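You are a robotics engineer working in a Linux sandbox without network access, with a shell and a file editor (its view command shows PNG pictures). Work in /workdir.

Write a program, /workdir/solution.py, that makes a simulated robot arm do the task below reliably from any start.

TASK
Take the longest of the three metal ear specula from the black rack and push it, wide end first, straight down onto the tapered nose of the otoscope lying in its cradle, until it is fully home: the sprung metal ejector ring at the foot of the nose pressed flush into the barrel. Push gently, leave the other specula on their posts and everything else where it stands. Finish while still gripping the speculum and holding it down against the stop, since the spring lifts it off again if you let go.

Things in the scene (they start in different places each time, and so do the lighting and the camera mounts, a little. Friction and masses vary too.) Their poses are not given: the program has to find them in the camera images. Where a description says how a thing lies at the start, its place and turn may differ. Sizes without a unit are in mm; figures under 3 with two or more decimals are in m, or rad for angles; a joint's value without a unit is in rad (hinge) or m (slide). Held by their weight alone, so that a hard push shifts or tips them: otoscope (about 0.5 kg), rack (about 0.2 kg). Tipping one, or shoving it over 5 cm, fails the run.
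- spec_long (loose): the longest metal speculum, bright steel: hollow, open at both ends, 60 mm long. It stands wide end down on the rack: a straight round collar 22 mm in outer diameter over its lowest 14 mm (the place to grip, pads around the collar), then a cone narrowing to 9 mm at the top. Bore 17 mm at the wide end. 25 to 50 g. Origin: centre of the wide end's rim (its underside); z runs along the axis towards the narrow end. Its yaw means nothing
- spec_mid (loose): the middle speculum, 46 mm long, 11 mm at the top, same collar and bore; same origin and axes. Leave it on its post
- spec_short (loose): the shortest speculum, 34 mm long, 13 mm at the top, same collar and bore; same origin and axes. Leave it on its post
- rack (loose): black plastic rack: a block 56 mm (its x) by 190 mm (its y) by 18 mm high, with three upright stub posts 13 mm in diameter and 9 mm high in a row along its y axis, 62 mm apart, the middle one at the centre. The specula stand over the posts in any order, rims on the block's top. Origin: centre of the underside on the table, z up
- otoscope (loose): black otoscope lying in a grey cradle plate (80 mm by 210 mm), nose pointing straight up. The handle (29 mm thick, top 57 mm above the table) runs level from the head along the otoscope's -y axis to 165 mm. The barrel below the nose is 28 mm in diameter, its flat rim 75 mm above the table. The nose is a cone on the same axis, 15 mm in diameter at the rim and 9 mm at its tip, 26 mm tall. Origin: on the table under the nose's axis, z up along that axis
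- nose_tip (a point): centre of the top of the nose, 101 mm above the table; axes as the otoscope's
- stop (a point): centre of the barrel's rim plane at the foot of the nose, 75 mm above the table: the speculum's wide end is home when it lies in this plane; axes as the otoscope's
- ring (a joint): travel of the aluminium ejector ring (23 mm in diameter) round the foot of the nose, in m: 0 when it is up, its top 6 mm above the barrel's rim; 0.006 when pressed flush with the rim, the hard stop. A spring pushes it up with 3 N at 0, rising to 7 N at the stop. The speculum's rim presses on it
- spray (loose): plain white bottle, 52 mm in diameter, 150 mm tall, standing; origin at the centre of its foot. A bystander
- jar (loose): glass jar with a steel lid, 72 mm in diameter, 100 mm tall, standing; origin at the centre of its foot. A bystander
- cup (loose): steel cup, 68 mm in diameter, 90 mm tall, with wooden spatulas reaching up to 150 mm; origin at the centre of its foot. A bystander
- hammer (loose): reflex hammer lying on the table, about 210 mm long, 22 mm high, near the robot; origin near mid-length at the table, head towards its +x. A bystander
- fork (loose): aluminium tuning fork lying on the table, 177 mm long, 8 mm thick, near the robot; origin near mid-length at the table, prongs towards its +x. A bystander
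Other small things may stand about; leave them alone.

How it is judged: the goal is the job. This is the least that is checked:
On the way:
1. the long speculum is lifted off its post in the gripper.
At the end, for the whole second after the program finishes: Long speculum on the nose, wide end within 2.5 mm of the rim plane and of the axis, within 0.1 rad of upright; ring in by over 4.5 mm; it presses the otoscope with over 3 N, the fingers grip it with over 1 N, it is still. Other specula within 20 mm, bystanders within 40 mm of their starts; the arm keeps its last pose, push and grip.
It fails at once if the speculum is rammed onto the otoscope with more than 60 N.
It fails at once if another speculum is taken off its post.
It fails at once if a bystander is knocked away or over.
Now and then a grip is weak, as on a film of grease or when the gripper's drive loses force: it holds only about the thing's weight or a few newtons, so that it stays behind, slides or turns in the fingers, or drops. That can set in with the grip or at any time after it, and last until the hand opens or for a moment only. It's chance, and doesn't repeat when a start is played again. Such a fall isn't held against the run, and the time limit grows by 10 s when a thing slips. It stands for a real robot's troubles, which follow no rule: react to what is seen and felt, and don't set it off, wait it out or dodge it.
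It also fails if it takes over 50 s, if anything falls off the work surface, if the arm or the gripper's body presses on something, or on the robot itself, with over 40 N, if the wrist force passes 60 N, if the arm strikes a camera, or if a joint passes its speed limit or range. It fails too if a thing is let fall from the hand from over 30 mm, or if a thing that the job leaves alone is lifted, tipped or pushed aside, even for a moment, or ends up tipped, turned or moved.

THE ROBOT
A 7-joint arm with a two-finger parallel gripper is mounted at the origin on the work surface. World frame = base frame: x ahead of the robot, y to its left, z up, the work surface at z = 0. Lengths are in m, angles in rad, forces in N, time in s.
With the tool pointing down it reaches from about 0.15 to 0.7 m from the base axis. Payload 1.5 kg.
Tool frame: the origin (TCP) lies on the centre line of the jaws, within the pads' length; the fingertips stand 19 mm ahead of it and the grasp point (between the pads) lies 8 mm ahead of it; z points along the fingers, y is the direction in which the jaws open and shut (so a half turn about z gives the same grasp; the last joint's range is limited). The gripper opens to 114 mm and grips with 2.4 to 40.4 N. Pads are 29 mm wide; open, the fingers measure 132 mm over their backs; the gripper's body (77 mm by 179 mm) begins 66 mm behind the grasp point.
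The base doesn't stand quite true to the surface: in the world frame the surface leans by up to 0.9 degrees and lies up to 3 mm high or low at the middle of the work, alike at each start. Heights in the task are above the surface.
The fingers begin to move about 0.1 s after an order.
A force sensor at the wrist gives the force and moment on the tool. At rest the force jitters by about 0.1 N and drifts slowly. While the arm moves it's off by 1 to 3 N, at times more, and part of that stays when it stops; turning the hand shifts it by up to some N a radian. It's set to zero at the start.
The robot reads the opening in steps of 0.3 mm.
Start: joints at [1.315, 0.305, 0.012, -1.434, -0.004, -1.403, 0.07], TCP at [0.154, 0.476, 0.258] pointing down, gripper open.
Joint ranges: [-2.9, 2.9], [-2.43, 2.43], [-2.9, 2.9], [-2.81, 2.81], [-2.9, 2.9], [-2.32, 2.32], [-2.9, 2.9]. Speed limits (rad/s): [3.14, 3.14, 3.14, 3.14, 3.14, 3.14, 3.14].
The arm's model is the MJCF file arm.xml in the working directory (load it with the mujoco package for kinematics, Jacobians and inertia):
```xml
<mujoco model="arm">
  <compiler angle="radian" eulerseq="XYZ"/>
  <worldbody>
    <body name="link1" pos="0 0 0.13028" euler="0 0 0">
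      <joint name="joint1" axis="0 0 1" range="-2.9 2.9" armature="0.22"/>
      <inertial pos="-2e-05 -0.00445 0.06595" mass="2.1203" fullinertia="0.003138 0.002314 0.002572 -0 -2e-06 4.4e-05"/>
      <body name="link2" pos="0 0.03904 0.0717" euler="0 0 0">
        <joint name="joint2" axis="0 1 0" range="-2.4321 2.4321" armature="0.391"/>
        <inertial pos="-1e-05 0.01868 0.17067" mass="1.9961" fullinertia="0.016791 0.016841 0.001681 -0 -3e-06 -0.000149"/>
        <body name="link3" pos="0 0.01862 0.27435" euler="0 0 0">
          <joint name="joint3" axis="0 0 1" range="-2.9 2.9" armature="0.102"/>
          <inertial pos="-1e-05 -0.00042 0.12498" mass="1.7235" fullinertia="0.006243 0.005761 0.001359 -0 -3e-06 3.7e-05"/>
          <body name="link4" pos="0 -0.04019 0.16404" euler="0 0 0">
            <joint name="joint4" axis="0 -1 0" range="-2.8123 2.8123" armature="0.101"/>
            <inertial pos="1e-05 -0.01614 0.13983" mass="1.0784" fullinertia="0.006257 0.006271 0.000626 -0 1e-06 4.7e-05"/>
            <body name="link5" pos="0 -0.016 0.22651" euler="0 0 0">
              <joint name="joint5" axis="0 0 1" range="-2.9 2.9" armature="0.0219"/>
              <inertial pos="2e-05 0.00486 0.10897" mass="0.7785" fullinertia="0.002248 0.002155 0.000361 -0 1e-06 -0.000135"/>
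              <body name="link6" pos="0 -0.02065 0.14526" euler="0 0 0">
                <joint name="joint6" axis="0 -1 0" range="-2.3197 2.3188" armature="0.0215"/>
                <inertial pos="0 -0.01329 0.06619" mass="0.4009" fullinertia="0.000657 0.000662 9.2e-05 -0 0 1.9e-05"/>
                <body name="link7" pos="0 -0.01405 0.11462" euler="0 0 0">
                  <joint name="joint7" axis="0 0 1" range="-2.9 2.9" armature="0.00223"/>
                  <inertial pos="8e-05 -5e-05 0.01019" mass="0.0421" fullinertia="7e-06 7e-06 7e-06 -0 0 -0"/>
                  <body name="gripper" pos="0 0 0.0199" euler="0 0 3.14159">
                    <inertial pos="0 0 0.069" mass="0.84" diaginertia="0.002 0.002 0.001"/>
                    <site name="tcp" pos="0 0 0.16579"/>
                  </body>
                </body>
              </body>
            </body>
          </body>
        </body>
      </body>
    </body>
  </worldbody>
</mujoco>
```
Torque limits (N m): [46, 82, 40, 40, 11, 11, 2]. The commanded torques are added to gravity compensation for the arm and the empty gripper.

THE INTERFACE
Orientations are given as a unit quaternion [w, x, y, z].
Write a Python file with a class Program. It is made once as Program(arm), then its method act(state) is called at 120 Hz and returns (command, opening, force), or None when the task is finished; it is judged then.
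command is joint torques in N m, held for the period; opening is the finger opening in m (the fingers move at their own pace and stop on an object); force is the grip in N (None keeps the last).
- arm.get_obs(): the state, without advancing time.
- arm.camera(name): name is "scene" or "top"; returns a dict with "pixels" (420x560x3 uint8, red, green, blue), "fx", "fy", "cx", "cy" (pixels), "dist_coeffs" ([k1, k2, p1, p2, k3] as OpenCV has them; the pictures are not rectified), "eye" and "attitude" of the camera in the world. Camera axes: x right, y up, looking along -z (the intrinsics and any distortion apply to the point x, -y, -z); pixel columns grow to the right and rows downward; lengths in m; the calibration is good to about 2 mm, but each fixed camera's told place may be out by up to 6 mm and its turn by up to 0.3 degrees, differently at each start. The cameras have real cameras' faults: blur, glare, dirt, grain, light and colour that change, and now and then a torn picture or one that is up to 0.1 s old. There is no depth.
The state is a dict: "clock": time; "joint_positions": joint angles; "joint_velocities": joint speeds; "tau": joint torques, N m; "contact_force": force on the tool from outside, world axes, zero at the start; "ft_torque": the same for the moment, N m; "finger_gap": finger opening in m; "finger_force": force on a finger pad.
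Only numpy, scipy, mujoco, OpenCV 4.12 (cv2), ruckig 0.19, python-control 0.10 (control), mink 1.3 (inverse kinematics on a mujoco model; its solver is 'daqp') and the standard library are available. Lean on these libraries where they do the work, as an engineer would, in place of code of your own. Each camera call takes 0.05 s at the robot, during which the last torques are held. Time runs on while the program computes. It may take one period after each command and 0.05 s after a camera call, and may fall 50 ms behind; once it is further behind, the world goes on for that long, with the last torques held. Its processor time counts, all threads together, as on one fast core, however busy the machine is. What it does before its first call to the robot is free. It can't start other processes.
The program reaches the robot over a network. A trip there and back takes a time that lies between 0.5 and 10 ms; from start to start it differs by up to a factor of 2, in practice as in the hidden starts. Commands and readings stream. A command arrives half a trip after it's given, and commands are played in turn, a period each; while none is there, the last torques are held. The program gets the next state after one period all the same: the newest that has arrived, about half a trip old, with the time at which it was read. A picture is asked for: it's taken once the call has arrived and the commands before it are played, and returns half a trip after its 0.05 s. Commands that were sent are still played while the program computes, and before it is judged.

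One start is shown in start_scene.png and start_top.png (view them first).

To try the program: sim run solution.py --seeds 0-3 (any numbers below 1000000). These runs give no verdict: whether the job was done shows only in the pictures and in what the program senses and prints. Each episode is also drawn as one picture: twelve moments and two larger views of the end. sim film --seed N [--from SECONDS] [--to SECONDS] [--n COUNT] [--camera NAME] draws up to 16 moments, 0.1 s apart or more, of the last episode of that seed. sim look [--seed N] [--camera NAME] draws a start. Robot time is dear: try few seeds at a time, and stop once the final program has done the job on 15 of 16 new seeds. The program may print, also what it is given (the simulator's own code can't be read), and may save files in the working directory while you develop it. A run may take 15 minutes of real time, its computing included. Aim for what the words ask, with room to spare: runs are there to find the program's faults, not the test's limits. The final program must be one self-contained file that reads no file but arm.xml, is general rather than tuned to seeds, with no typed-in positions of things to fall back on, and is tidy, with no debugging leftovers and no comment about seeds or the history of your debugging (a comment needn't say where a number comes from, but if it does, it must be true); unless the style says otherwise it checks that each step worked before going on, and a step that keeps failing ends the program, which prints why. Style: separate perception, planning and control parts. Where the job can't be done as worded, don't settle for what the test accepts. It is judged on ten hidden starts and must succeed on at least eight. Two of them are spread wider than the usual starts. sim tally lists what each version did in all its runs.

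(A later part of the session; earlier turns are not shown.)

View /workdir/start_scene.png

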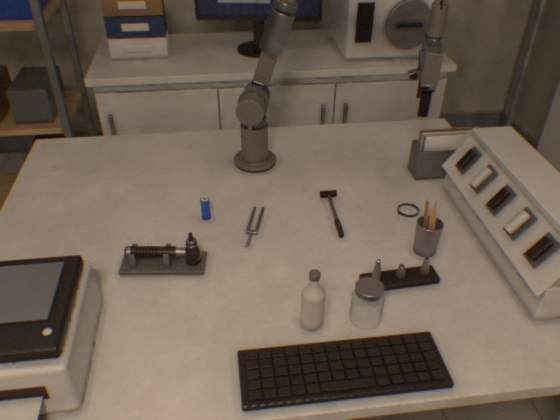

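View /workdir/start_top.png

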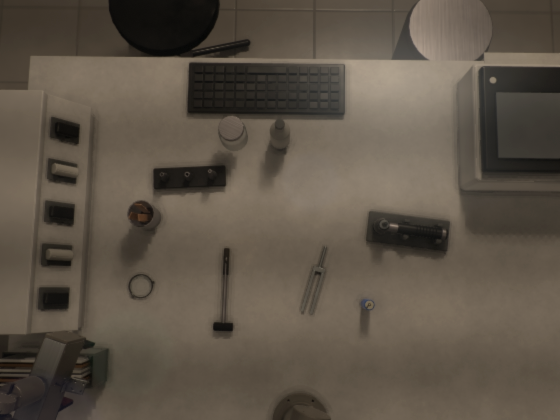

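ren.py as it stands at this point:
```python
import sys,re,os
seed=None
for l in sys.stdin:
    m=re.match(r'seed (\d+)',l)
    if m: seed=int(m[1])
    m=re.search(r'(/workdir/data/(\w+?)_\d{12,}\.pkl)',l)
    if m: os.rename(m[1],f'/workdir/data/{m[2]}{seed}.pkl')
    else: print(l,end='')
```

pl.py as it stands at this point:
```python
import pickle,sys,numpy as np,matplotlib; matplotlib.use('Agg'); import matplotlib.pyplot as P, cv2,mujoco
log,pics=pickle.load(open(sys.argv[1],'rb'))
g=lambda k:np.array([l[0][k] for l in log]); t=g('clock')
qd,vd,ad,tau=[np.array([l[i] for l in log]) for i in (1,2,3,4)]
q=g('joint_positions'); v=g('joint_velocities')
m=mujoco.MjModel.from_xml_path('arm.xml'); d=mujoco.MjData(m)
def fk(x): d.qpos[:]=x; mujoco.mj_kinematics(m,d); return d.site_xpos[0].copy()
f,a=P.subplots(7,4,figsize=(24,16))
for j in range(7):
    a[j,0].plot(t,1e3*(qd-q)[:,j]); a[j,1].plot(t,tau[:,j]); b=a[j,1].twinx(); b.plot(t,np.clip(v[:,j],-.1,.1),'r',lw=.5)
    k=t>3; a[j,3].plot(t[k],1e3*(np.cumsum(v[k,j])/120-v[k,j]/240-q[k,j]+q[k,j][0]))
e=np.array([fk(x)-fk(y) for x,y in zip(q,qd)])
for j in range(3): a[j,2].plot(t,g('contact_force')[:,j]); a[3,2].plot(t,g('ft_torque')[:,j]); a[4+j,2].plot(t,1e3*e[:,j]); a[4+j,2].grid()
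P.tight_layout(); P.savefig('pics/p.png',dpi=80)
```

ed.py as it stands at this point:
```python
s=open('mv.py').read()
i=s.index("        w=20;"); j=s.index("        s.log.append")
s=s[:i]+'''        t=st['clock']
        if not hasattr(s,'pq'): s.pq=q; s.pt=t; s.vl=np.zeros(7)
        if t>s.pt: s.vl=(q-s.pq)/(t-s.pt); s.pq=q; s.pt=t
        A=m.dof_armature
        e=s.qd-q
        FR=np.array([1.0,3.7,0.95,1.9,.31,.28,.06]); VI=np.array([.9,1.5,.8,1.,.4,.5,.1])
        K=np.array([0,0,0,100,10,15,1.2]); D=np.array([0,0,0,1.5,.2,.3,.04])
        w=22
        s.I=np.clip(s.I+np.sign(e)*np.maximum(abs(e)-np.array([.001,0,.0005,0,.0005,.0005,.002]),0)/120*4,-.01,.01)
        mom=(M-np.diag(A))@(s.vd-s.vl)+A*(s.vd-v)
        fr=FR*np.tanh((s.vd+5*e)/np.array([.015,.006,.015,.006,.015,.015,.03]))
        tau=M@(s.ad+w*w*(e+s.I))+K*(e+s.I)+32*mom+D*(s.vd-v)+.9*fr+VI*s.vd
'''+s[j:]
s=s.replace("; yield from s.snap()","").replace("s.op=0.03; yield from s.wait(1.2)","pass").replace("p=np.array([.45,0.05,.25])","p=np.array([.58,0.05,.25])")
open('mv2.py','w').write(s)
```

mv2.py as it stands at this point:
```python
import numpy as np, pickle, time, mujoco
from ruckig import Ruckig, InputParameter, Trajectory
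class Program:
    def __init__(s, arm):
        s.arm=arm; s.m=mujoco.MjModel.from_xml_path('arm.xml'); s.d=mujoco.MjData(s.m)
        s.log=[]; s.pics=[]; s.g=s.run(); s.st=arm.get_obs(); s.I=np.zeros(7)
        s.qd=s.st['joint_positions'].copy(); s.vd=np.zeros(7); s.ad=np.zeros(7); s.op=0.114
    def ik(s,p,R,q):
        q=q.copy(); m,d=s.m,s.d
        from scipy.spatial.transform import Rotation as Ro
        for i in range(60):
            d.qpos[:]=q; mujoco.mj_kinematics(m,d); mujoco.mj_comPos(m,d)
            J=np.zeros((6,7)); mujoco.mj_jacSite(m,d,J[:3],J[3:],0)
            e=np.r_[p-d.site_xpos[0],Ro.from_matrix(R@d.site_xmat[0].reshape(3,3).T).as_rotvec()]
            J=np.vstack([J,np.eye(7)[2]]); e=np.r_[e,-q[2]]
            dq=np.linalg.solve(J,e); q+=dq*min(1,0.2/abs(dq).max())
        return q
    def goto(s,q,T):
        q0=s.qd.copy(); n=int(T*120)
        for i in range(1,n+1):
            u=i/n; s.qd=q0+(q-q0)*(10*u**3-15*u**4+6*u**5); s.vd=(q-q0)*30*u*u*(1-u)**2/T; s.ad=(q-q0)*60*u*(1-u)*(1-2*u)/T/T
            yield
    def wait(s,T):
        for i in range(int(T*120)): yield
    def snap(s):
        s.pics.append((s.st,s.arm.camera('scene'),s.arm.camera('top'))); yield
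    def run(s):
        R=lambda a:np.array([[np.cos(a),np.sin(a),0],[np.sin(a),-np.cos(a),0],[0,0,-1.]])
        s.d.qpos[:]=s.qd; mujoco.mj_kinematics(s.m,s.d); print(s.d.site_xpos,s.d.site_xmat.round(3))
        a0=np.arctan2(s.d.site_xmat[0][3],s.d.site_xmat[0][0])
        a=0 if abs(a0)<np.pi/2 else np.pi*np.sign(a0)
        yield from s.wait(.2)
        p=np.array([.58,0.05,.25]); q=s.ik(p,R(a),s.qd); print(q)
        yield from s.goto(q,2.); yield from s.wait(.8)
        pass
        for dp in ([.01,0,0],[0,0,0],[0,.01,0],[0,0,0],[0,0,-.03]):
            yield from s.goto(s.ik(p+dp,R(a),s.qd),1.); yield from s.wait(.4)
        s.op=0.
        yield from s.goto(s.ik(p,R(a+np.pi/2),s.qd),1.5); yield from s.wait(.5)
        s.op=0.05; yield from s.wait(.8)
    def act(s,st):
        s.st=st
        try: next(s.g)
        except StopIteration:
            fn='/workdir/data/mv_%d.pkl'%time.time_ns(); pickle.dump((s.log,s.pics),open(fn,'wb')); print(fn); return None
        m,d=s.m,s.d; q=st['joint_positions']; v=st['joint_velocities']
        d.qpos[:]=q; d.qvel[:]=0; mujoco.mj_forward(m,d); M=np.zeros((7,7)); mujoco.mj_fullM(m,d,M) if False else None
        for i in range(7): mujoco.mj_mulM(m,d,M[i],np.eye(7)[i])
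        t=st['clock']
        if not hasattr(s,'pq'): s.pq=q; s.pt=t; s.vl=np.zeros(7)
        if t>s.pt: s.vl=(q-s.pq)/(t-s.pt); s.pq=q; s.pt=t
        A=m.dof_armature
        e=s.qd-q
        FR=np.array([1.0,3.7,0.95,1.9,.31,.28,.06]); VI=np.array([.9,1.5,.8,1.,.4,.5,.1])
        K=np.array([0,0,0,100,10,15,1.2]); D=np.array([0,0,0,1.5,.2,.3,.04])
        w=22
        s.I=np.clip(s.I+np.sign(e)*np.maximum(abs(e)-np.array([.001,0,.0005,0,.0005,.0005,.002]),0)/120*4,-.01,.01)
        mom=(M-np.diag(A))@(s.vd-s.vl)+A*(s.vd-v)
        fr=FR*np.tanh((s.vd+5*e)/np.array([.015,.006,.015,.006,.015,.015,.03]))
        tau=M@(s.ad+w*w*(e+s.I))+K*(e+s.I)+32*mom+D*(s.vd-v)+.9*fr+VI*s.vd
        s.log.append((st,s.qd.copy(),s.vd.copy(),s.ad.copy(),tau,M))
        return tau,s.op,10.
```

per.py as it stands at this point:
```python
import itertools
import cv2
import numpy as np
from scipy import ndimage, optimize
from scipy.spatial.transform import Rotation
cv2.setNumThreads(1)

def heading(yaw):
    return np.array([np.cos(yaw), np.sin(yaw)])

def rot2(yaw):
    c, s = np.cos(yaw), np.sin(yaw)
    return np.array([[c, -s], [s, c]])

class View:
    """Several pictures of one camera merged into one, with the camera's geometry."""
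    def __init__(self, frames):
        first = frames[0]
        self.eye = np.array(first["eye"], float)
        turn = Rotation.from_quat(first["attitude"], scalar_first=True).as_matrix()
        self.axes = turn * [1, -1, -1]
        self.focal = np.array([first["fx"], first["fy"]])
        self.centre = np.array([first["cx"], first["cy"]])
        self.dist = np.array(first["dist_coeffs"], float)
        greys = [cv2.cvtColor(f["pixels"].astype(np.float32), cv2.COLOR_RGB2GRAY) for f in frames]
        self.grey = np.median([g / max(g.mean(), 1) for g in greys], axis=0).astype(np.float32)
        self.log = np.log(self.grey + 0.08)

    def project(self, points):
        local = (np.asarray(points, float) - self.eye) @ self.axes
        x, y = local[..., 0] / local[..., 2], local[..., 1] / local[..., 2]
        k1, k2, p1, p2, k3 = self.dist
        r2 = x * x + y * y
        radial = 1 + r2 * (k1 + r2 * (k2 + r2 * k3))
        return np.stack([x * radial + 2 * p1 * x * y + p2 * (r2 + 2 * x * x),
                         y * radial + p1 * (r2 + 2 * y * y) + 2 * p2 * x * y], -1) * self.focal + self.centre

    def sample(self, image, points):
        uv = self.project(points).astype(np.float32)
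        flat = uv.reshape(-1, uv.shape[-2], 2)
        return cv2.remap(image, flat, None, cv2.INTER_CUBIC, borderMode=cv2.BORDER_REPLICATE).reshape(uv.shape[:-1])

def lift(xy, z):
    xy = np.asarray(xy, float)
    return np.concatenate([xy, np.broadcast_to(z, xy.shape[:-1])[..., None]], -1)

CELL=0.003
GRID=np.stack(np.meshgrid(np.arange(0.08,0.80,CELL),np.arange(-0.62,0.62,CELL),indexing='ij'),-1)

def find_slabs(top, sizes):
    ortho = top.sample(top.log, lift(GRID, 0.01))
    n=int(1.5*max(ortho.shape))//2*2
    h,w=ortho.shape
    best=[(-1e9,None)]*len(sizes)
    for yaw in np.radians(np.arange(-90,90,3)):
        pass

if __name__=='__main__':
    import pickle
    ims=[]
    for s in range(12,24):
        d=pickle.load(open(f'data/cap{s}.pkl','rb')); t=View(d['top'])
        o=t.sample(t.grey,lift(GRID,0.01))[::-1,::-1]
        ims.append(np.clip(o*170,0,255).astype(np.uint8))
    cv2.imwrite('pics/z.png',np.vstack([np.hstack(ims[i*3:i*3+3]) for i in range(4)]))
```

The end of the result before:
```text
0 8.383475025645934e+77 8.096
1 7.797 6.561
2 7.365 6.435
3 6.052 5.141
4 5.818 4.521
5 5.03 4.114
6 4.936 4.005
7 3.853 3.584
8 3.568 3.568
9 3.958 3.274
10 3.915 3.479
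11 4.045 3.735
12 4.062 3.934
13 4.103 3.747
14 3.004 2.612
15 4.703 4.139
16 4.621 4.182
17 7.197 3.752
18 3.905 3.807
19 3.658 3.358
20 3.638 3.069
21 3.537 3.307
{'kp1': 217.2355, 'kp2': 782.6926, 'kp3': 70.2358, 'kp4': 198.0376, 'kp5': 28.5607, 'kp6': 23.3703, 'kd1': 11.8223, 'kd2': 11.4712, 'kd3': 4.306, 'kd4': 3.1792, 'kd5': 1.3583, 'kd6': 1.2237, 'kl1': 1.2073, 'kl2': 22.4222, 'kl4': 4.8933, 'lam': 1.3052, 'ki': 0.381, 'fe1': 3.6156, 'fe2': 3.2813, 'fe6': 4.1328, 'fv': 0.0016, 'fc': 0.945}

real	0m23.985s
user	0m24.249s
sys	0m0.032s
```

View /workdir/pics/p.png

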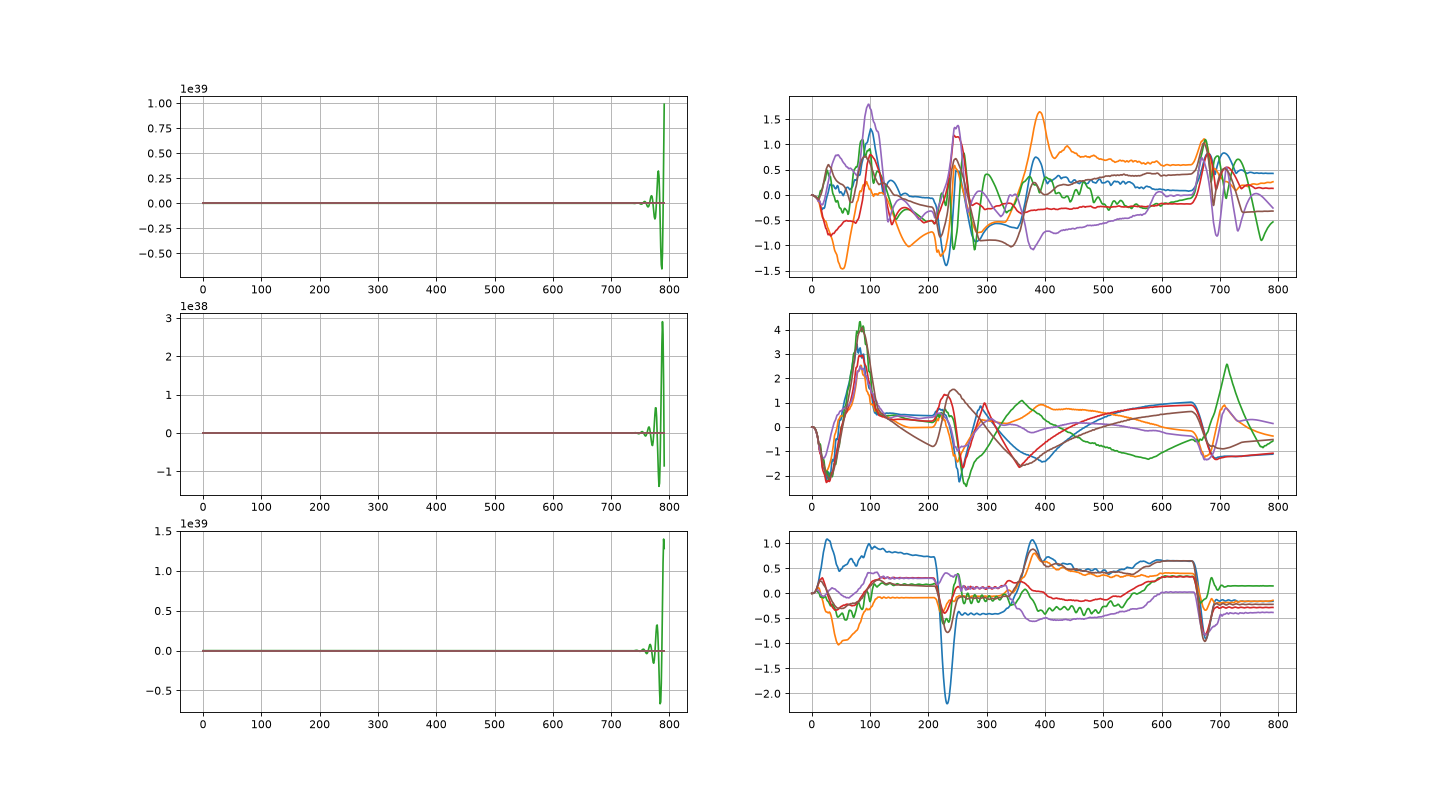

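```bash
cd /workdir; cat > ed.py <<'E'
s=open('mv2.py').read()
i=s.index("        A=m.dof"); j=s.index("        s.log.append")
s=s[:i]+'''        A=m.dof_armature
        if not hasattr(s,'b'): s.b=np.zeros(7); s.pv=v
        v=v/np.array([.985,.98,.97,.97,.9,.9,.84])
        play=np.array([1,0,1,0,1,1,0])*.003
        s.b=np.clip(s.b+((v+s.pv)/2-s.vl-1.5*s.b)/120,-play,play); s.pv=v
        e=s.qd-q-s.b
        FR=np.array([1.,1.3,.85,.8,.27,.27,.06])+.145*abs(d.qfrc_bias); VI=np.array([1.2,1.,.8,.6,.4,.5,.18])
        K=np.diag([220,0,70,60,26,22,1.5]); D=np.diag([12,0,4.2,0,1.2,1.1,.07]); DL=np.zeros((7,7))
        k=np.ix_([1,3],[1,3]); K[k]+=400*M[k]; D[k]+=30*np.diag(A)[k]; DL[k]=28*(M-np.diag(A))[k]
        s.I=np.clip(s.I+1.0*(K@e)/120,-.4*FR,.4*FR)
        tau=M@s.ad+K@e+s.I+D@(s.vd-v)+DL@(s.vd-s.vl)+.92*FR*np.tanh((s.vd+3.5*e)/.0025)+VI*s.vd
'''+s[j:]
s=s.replace("[0,0,-.03]):","[0,0,-.01],[0,0,-.02]):")
open('mv3.py','w').write(s)
E
python ed.py; sim run mv3.py --seeds 2 | python ren.py; python pl.py data/mv2.pkl
```

View /workdir/pics/p.png

```text
seed 2: ran (15.51 s)
  peaks (forces smoothed over 0.04 s; joint_speed as a share of its limit): {'wrist_N': 1.39, 'joint_speed': 0.66}
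  printed:
    [[0.15092395 0.47608028 0.2534727 ]] [[ 0.305  0.952 -0.006  0.952 -0.305 -0.005 -0.006 -0.005 -1.   ]]
    [ 1.43106727e-01  5.02573324e-01  0.00000000e+00 -1.16480717e+00
      1.94667821e-17 -1.47421216e+00  1.43109380e-01]
seed 2 drawn, picture: /workdir/pics/film_29_2.png
1 run
```

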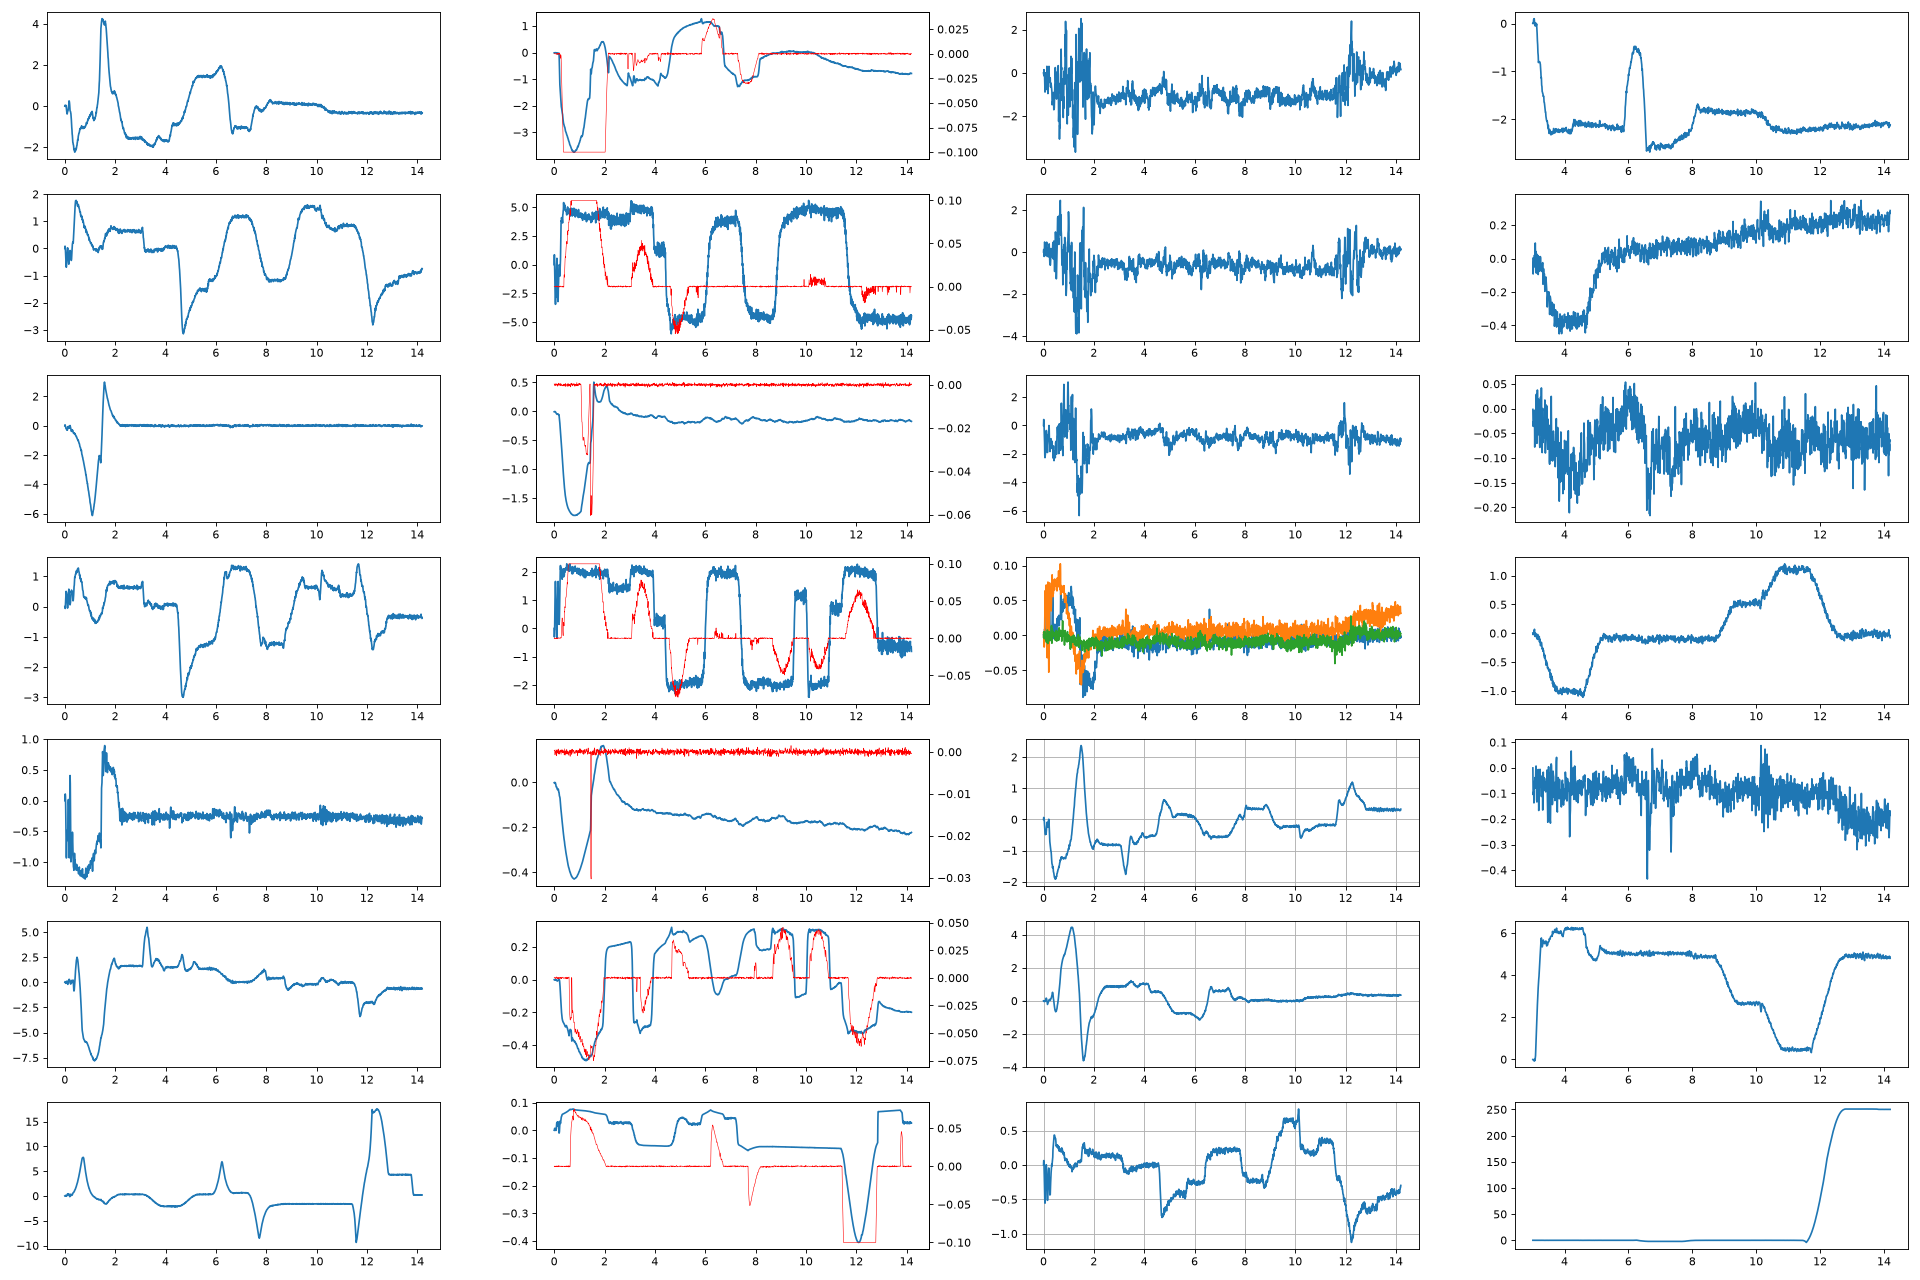

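```bash
cd /workdir; python - <<'E'
s=open('per.py').read()
s=s[:s.index('CELL=')]+'''
CELL = 0.004
GRID_CENTRE = np.array([0.42, 0.0])
GRID_RADIUS = 0.60
RACK = (0.056, 0.190, 0.018)
PLATE = (0.080, 0.210, 0.008)

def plan_grid(yaw=0.0):
    steps = np.arange(-GRID_RADIUS, GRID_RADIUS, CELL)
    return np.stack(np.meshgrid(steps, steps, indexing="ij"), -1) @ rot2(yaw).T + GRID_CENTRE

def slab_candidates(top, sizes):
    """For each size, (score, x, y, yaw) of dark rectangles seen from above, best first."""
    grid = plan_grid()
    plan = cv2.GaussianBlur(top.sample(top.log, lift(grid, 0.012)), (0, 0), 0.8)
    n = len(plan); mid = GRID_RADIUS / CELL
    found = [[] for _ in sizes]
    for yaw in np.radians(np.arange(-90, 90, 3)):
        R = rot2(yaw)
        shift = mid - R @ [mid, mid]
        warp = np.array([[R[1, 1], R[1, 0], shift[1]], [R[0, 1], R[0, 0], shift[0]]])
        turned = cv2.warpAffine(plan, warp, (n, n), flags=cv2.INTER_LINEAR | cv2.WARP_INVERSE_MAP, borderMode=cv2.BORDER_REPLICATE)
        across, along = (np.clip(g, -0.12, 0.12) for g in np.gradient(turned))
        for size, out in zip(sizes, found):
            w, l = round(size[0] / 2 / CELL), round(size[1] / 2 / CELL)
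            sides = cv2.blur(across, (2 * l - 1, 1)); ends = cv2.blur(along, (1, 2 * w - 1))
            edges = [np.roll(sides, -w, 0), -np.roll(sides, w, 0), np.roll(ends, -l, 1), -np.roll(ends, l, 1)]
            score = np.prod(np.maximum(edges, 0), 0)
            i, j = np.unravel_index(score.argmax(), score.shape)
            out.append((score[i, j] ** 0.25 / 0.12, *(R @ (np.array([i, j]) - mid) * CELL + GRID_CENTRE), yaw))
    return [sorted(f, reverse=True) for f in found]

def box_corners(pose, size):
    corners = np.array([[1, 1], [-1, 1], [-1, -1], [1, -1]]) * size[:2] / 2 @ rot2(pose[2]).T + pose[:2]
    return np.vstack([lift(corners, 0.0), lift(corners, size[2])])

def fit_slab(top, pose, size):
    """Refine (x, y, yaw) so that the slab's outline lies on the steepest dark-to-light edges."""
    smooth = cv2.GaussianBlur(top.log, (0, 0), 0.6)
    along = np.linspace(0.06, 0.94, 30)[:, None]
    normals = np.array([[0, 1], [-1, 0], [0, -1], [1, 0]])
    def cost(step):
        p = pose + step * [1e-3, 1e-3, 1e-2]
        corners = box_corners(p, size)
        total = 0
        for i, normal in enumerate(normals @ rot2(p[2]).T):
            faces_camera = normal @ (top.eye[:2] - corners[i, :2]) > 0
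            ring = corners[:4] if faces_camera else corners[4:]
            line = ring[i] * (1 - along) + ring[(i + 1) % 4] * along
            uv = top.project(line + np.array([1, -1])[:, None, None] * np.append(normal, 0) * 0.002)
            outer, inner = ndimage.map_coordinates(smooth, [uv[..., 1], uv[..., 0]], order=1)
            total -= np.mean(outer - inner)
        return total
    best = optimize.minimize(cost, np.zeros(3), method="Nelder-Mead", options=dict(initial_simplex=np.vstack([np.zeros(3), 2*np.eye(3)]), xatol=0.05, fatol=1))
    return pose + best.x * [1e-3, 1e-3, 1e-2]
'''
open('per.py','w').write(s)
E
cat > t1.py <<'E'
from per import *
import pickle,time
res={};A=[];B=[];C=[]
for s in range(24):
    d=pickle.load(open(f'data/cap{s}.pkl','rb')); t=View(d['top']); sc=View(d['scene'])
    t0=time.time(); r,p=slab_candidates(t,[RACK,PLATE]); t1=time.time()
    rp=fit_slab(t,np.array(r[0][1:]),RACK); pp=fit_slab(t,np.array(p[0][1:]),PLATE)
    sec=lambda c:next((round(x[0],2) for x in c if np.hypot(x[1]-c[0][1],x[2]-c[0][2])>.05),0)
    print(s,round(r[0][0],2),sec(r),rp.round(3),round(p[0][0],2),sec(p),pp.round(3),round(t1-t0,2),round(time.time()-t1,2))
    res[s]=(rp,pp)
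    g=np.stack(np.meshgrid(np.arange(-.05,.05,.00025),np.arange(-.12,.12,.00025),indexing='ij'),-1)
    for L,ps,z in ((A,pp,.081),(B,pp,.008),(C,rp,.064)):
        o=t.sample(t.grey,lift(g@rot2(ps[2]).T+ps[:2],z)); L.append(o/np.percentile(o,95))
pickle.dump(res,open('data/slabs.pkl','wb'))
cv2.imwrite('pics/z.png',np.clip(np.vstack([np.hstack([np.mean(A,0),np.mean(B,0)]),np.hstack([np.mean(C,0),A[3]])])**.7*255,0,255))
ims=[]
for s in (0,4,6,9,10,11,13,16):
    d=pickle.load(open(f'data/cap{s}.pkl','rb')); sc=View(d['scene']); pp=res[s][1]
    c=sc.project(lift(pp[:2]+rot2(pp[2])@[0,.07],.06)).astype(int)
    im=sc.grey[c[1]-30:c[1]+30,c[0]-30:c[0]+30]; ims.append(cv2.resize(im/im.max(),None,fx=8,fy=8,interpolation=cv2.INTER_CUBIC))
cv2.imwrite('pics/p.png',np.clip(np.vstack([np.hstack(ims[:4]),np.hstack(ims[4:])]),0,1)**.7*255)
E
python t1.py 2>&1 | grep -v WARN
```

View /workdir/pics/z.png

View /workdir/pics/p.png

```text
/workdir/t1.py:15: RuntimeWarning: invalid value encountered in power
  cv2.imwrite('pics/z.png',np.clip(np.vstack([np.hstack([np.mean(A,0),np.mean(B,0)]),np.hstack([np.mean(C,0),A[3]])])**.7*255,0,255))
0 0.96 0.87 [ 0.449  0.214 -0.383] 0.99 0.89 [ 0.457 -0.14  -0.479] 0.08 0.03
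1 1.0 0.85 [0.587 0.139 0.363] 0.99 0.89 [ 0.536 -0.162 -0.218] 0.08 0.03
2 1.0 0.93 [ 0.519  0.069 -0.327] 1.0 0.98 [ 0.45  -0.179 -0.152] 0.08 0.02
3 1.0 0.89 [0.605 0.115 0.305] 0.96 0.93 [ 0.643 -0.142  0.43 ] 0.08 0.02
4 1.0 0.95 [ 0.627  0.05  -0.335] 1.0 0.9 [ 0.584 -0.251  0.203] 0.09 0.02
5 1.0 0.82 [ 0.561  0.133 -0.172] 1.0 0.66 [ 0.651 -0.18   0.054] 0.08 0.02
6 1.0 0.92 [ 0.469  0.204 -0.097] 1.0 0.97 [ 0.636 -0.259  0.132] 0.08 0.02
7 1.0 0.81 [ 0.552  0.207 -0.216] 1.0 0.69 [ 0.5   -0.131 -0.332] 0.08 0.02
8 1.0 0.94 [0.503 0.162 0.227] 1.0 0.93 [ 0.589 -0.183  0.412] 0.08 0.03
9 1.0 0.83 [0.596 0.081 0.218] 0.96 0.8 [ 0.621 -0.194 -0.217] 0.08 0.02
10 1.0 0.89 [ 0.545  0.156 -0.279] 0.99 0.89 [ 0.467 -0.097  0.352] 0.09 0.03
11 1.0 0.72 [ 0.405  0.278 -0.375] 0.99 0.55 [ 0.635 -0.184 -0.289] 0.09 0.02
12 1.0 0.93 [ 0.557  0.226 -0.26 ] 0.95 0.94 [ 0.711 -0.131  0.163] 0.08 0.02
13 1.0 0.89 [ 0.541  0.15  -0.189] 1.0 0.92 [ 0.581 -0.099  0.277] 0.08 0.02
14 1.0 0.86 [0.603 0.193 0.279] 0.82 0.73 [ 0.861  0.209 -0.005] 0.08 0.03
15 1.0 0.95 [ 0.612  0.183 -0.358] 1.0 0.89 [ 0.643 -0.062  0.41 ] 0.08 0.02
16 1.0 0.92 [ 0.507  0.043 -0.123] 0.91 0.87 [ 0.594 -0.22   0.449] 0.08 0.02
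17 1.0 0.79 [ 0.479  0.088 -0.104] 1.0 0.94 [ 0.538 -0.211 -0.337] 0.08 0.02
18 1.0 0.86 [ 0.581  0.15  -0.329] 0.96 0.87 [ 0.501 -0.253 -0.368] 0.09 0.03
19 1.0 0.93 [ 0.439  0.27  -0.345] 0.98 0.93 [ 0.512 -0.18  -0.447] 0.08 0.02
20 1.0 0.84 [0.624 0.1   0.026] 0.97 0.6 [ 0.441 -0.354 -0.029] 0.09 0.02
21 1.0 0.9 [ 0.64   0.122 -0.327] 1.0 0.7 [ 0.561 -0.255 -0.07 ] 0.08 0.02
22 1.0 0.89 [0.513 0.055 0.12 ] 0.98 0.83 [ 0.43  -0.21  -0.314] 0.08 0.03
23 1.0 0.85 [ 0.616  0.143 -0.307] 0.87 0.81 [ 0.518 -0.236 -0.478] 0.08 0.02
```

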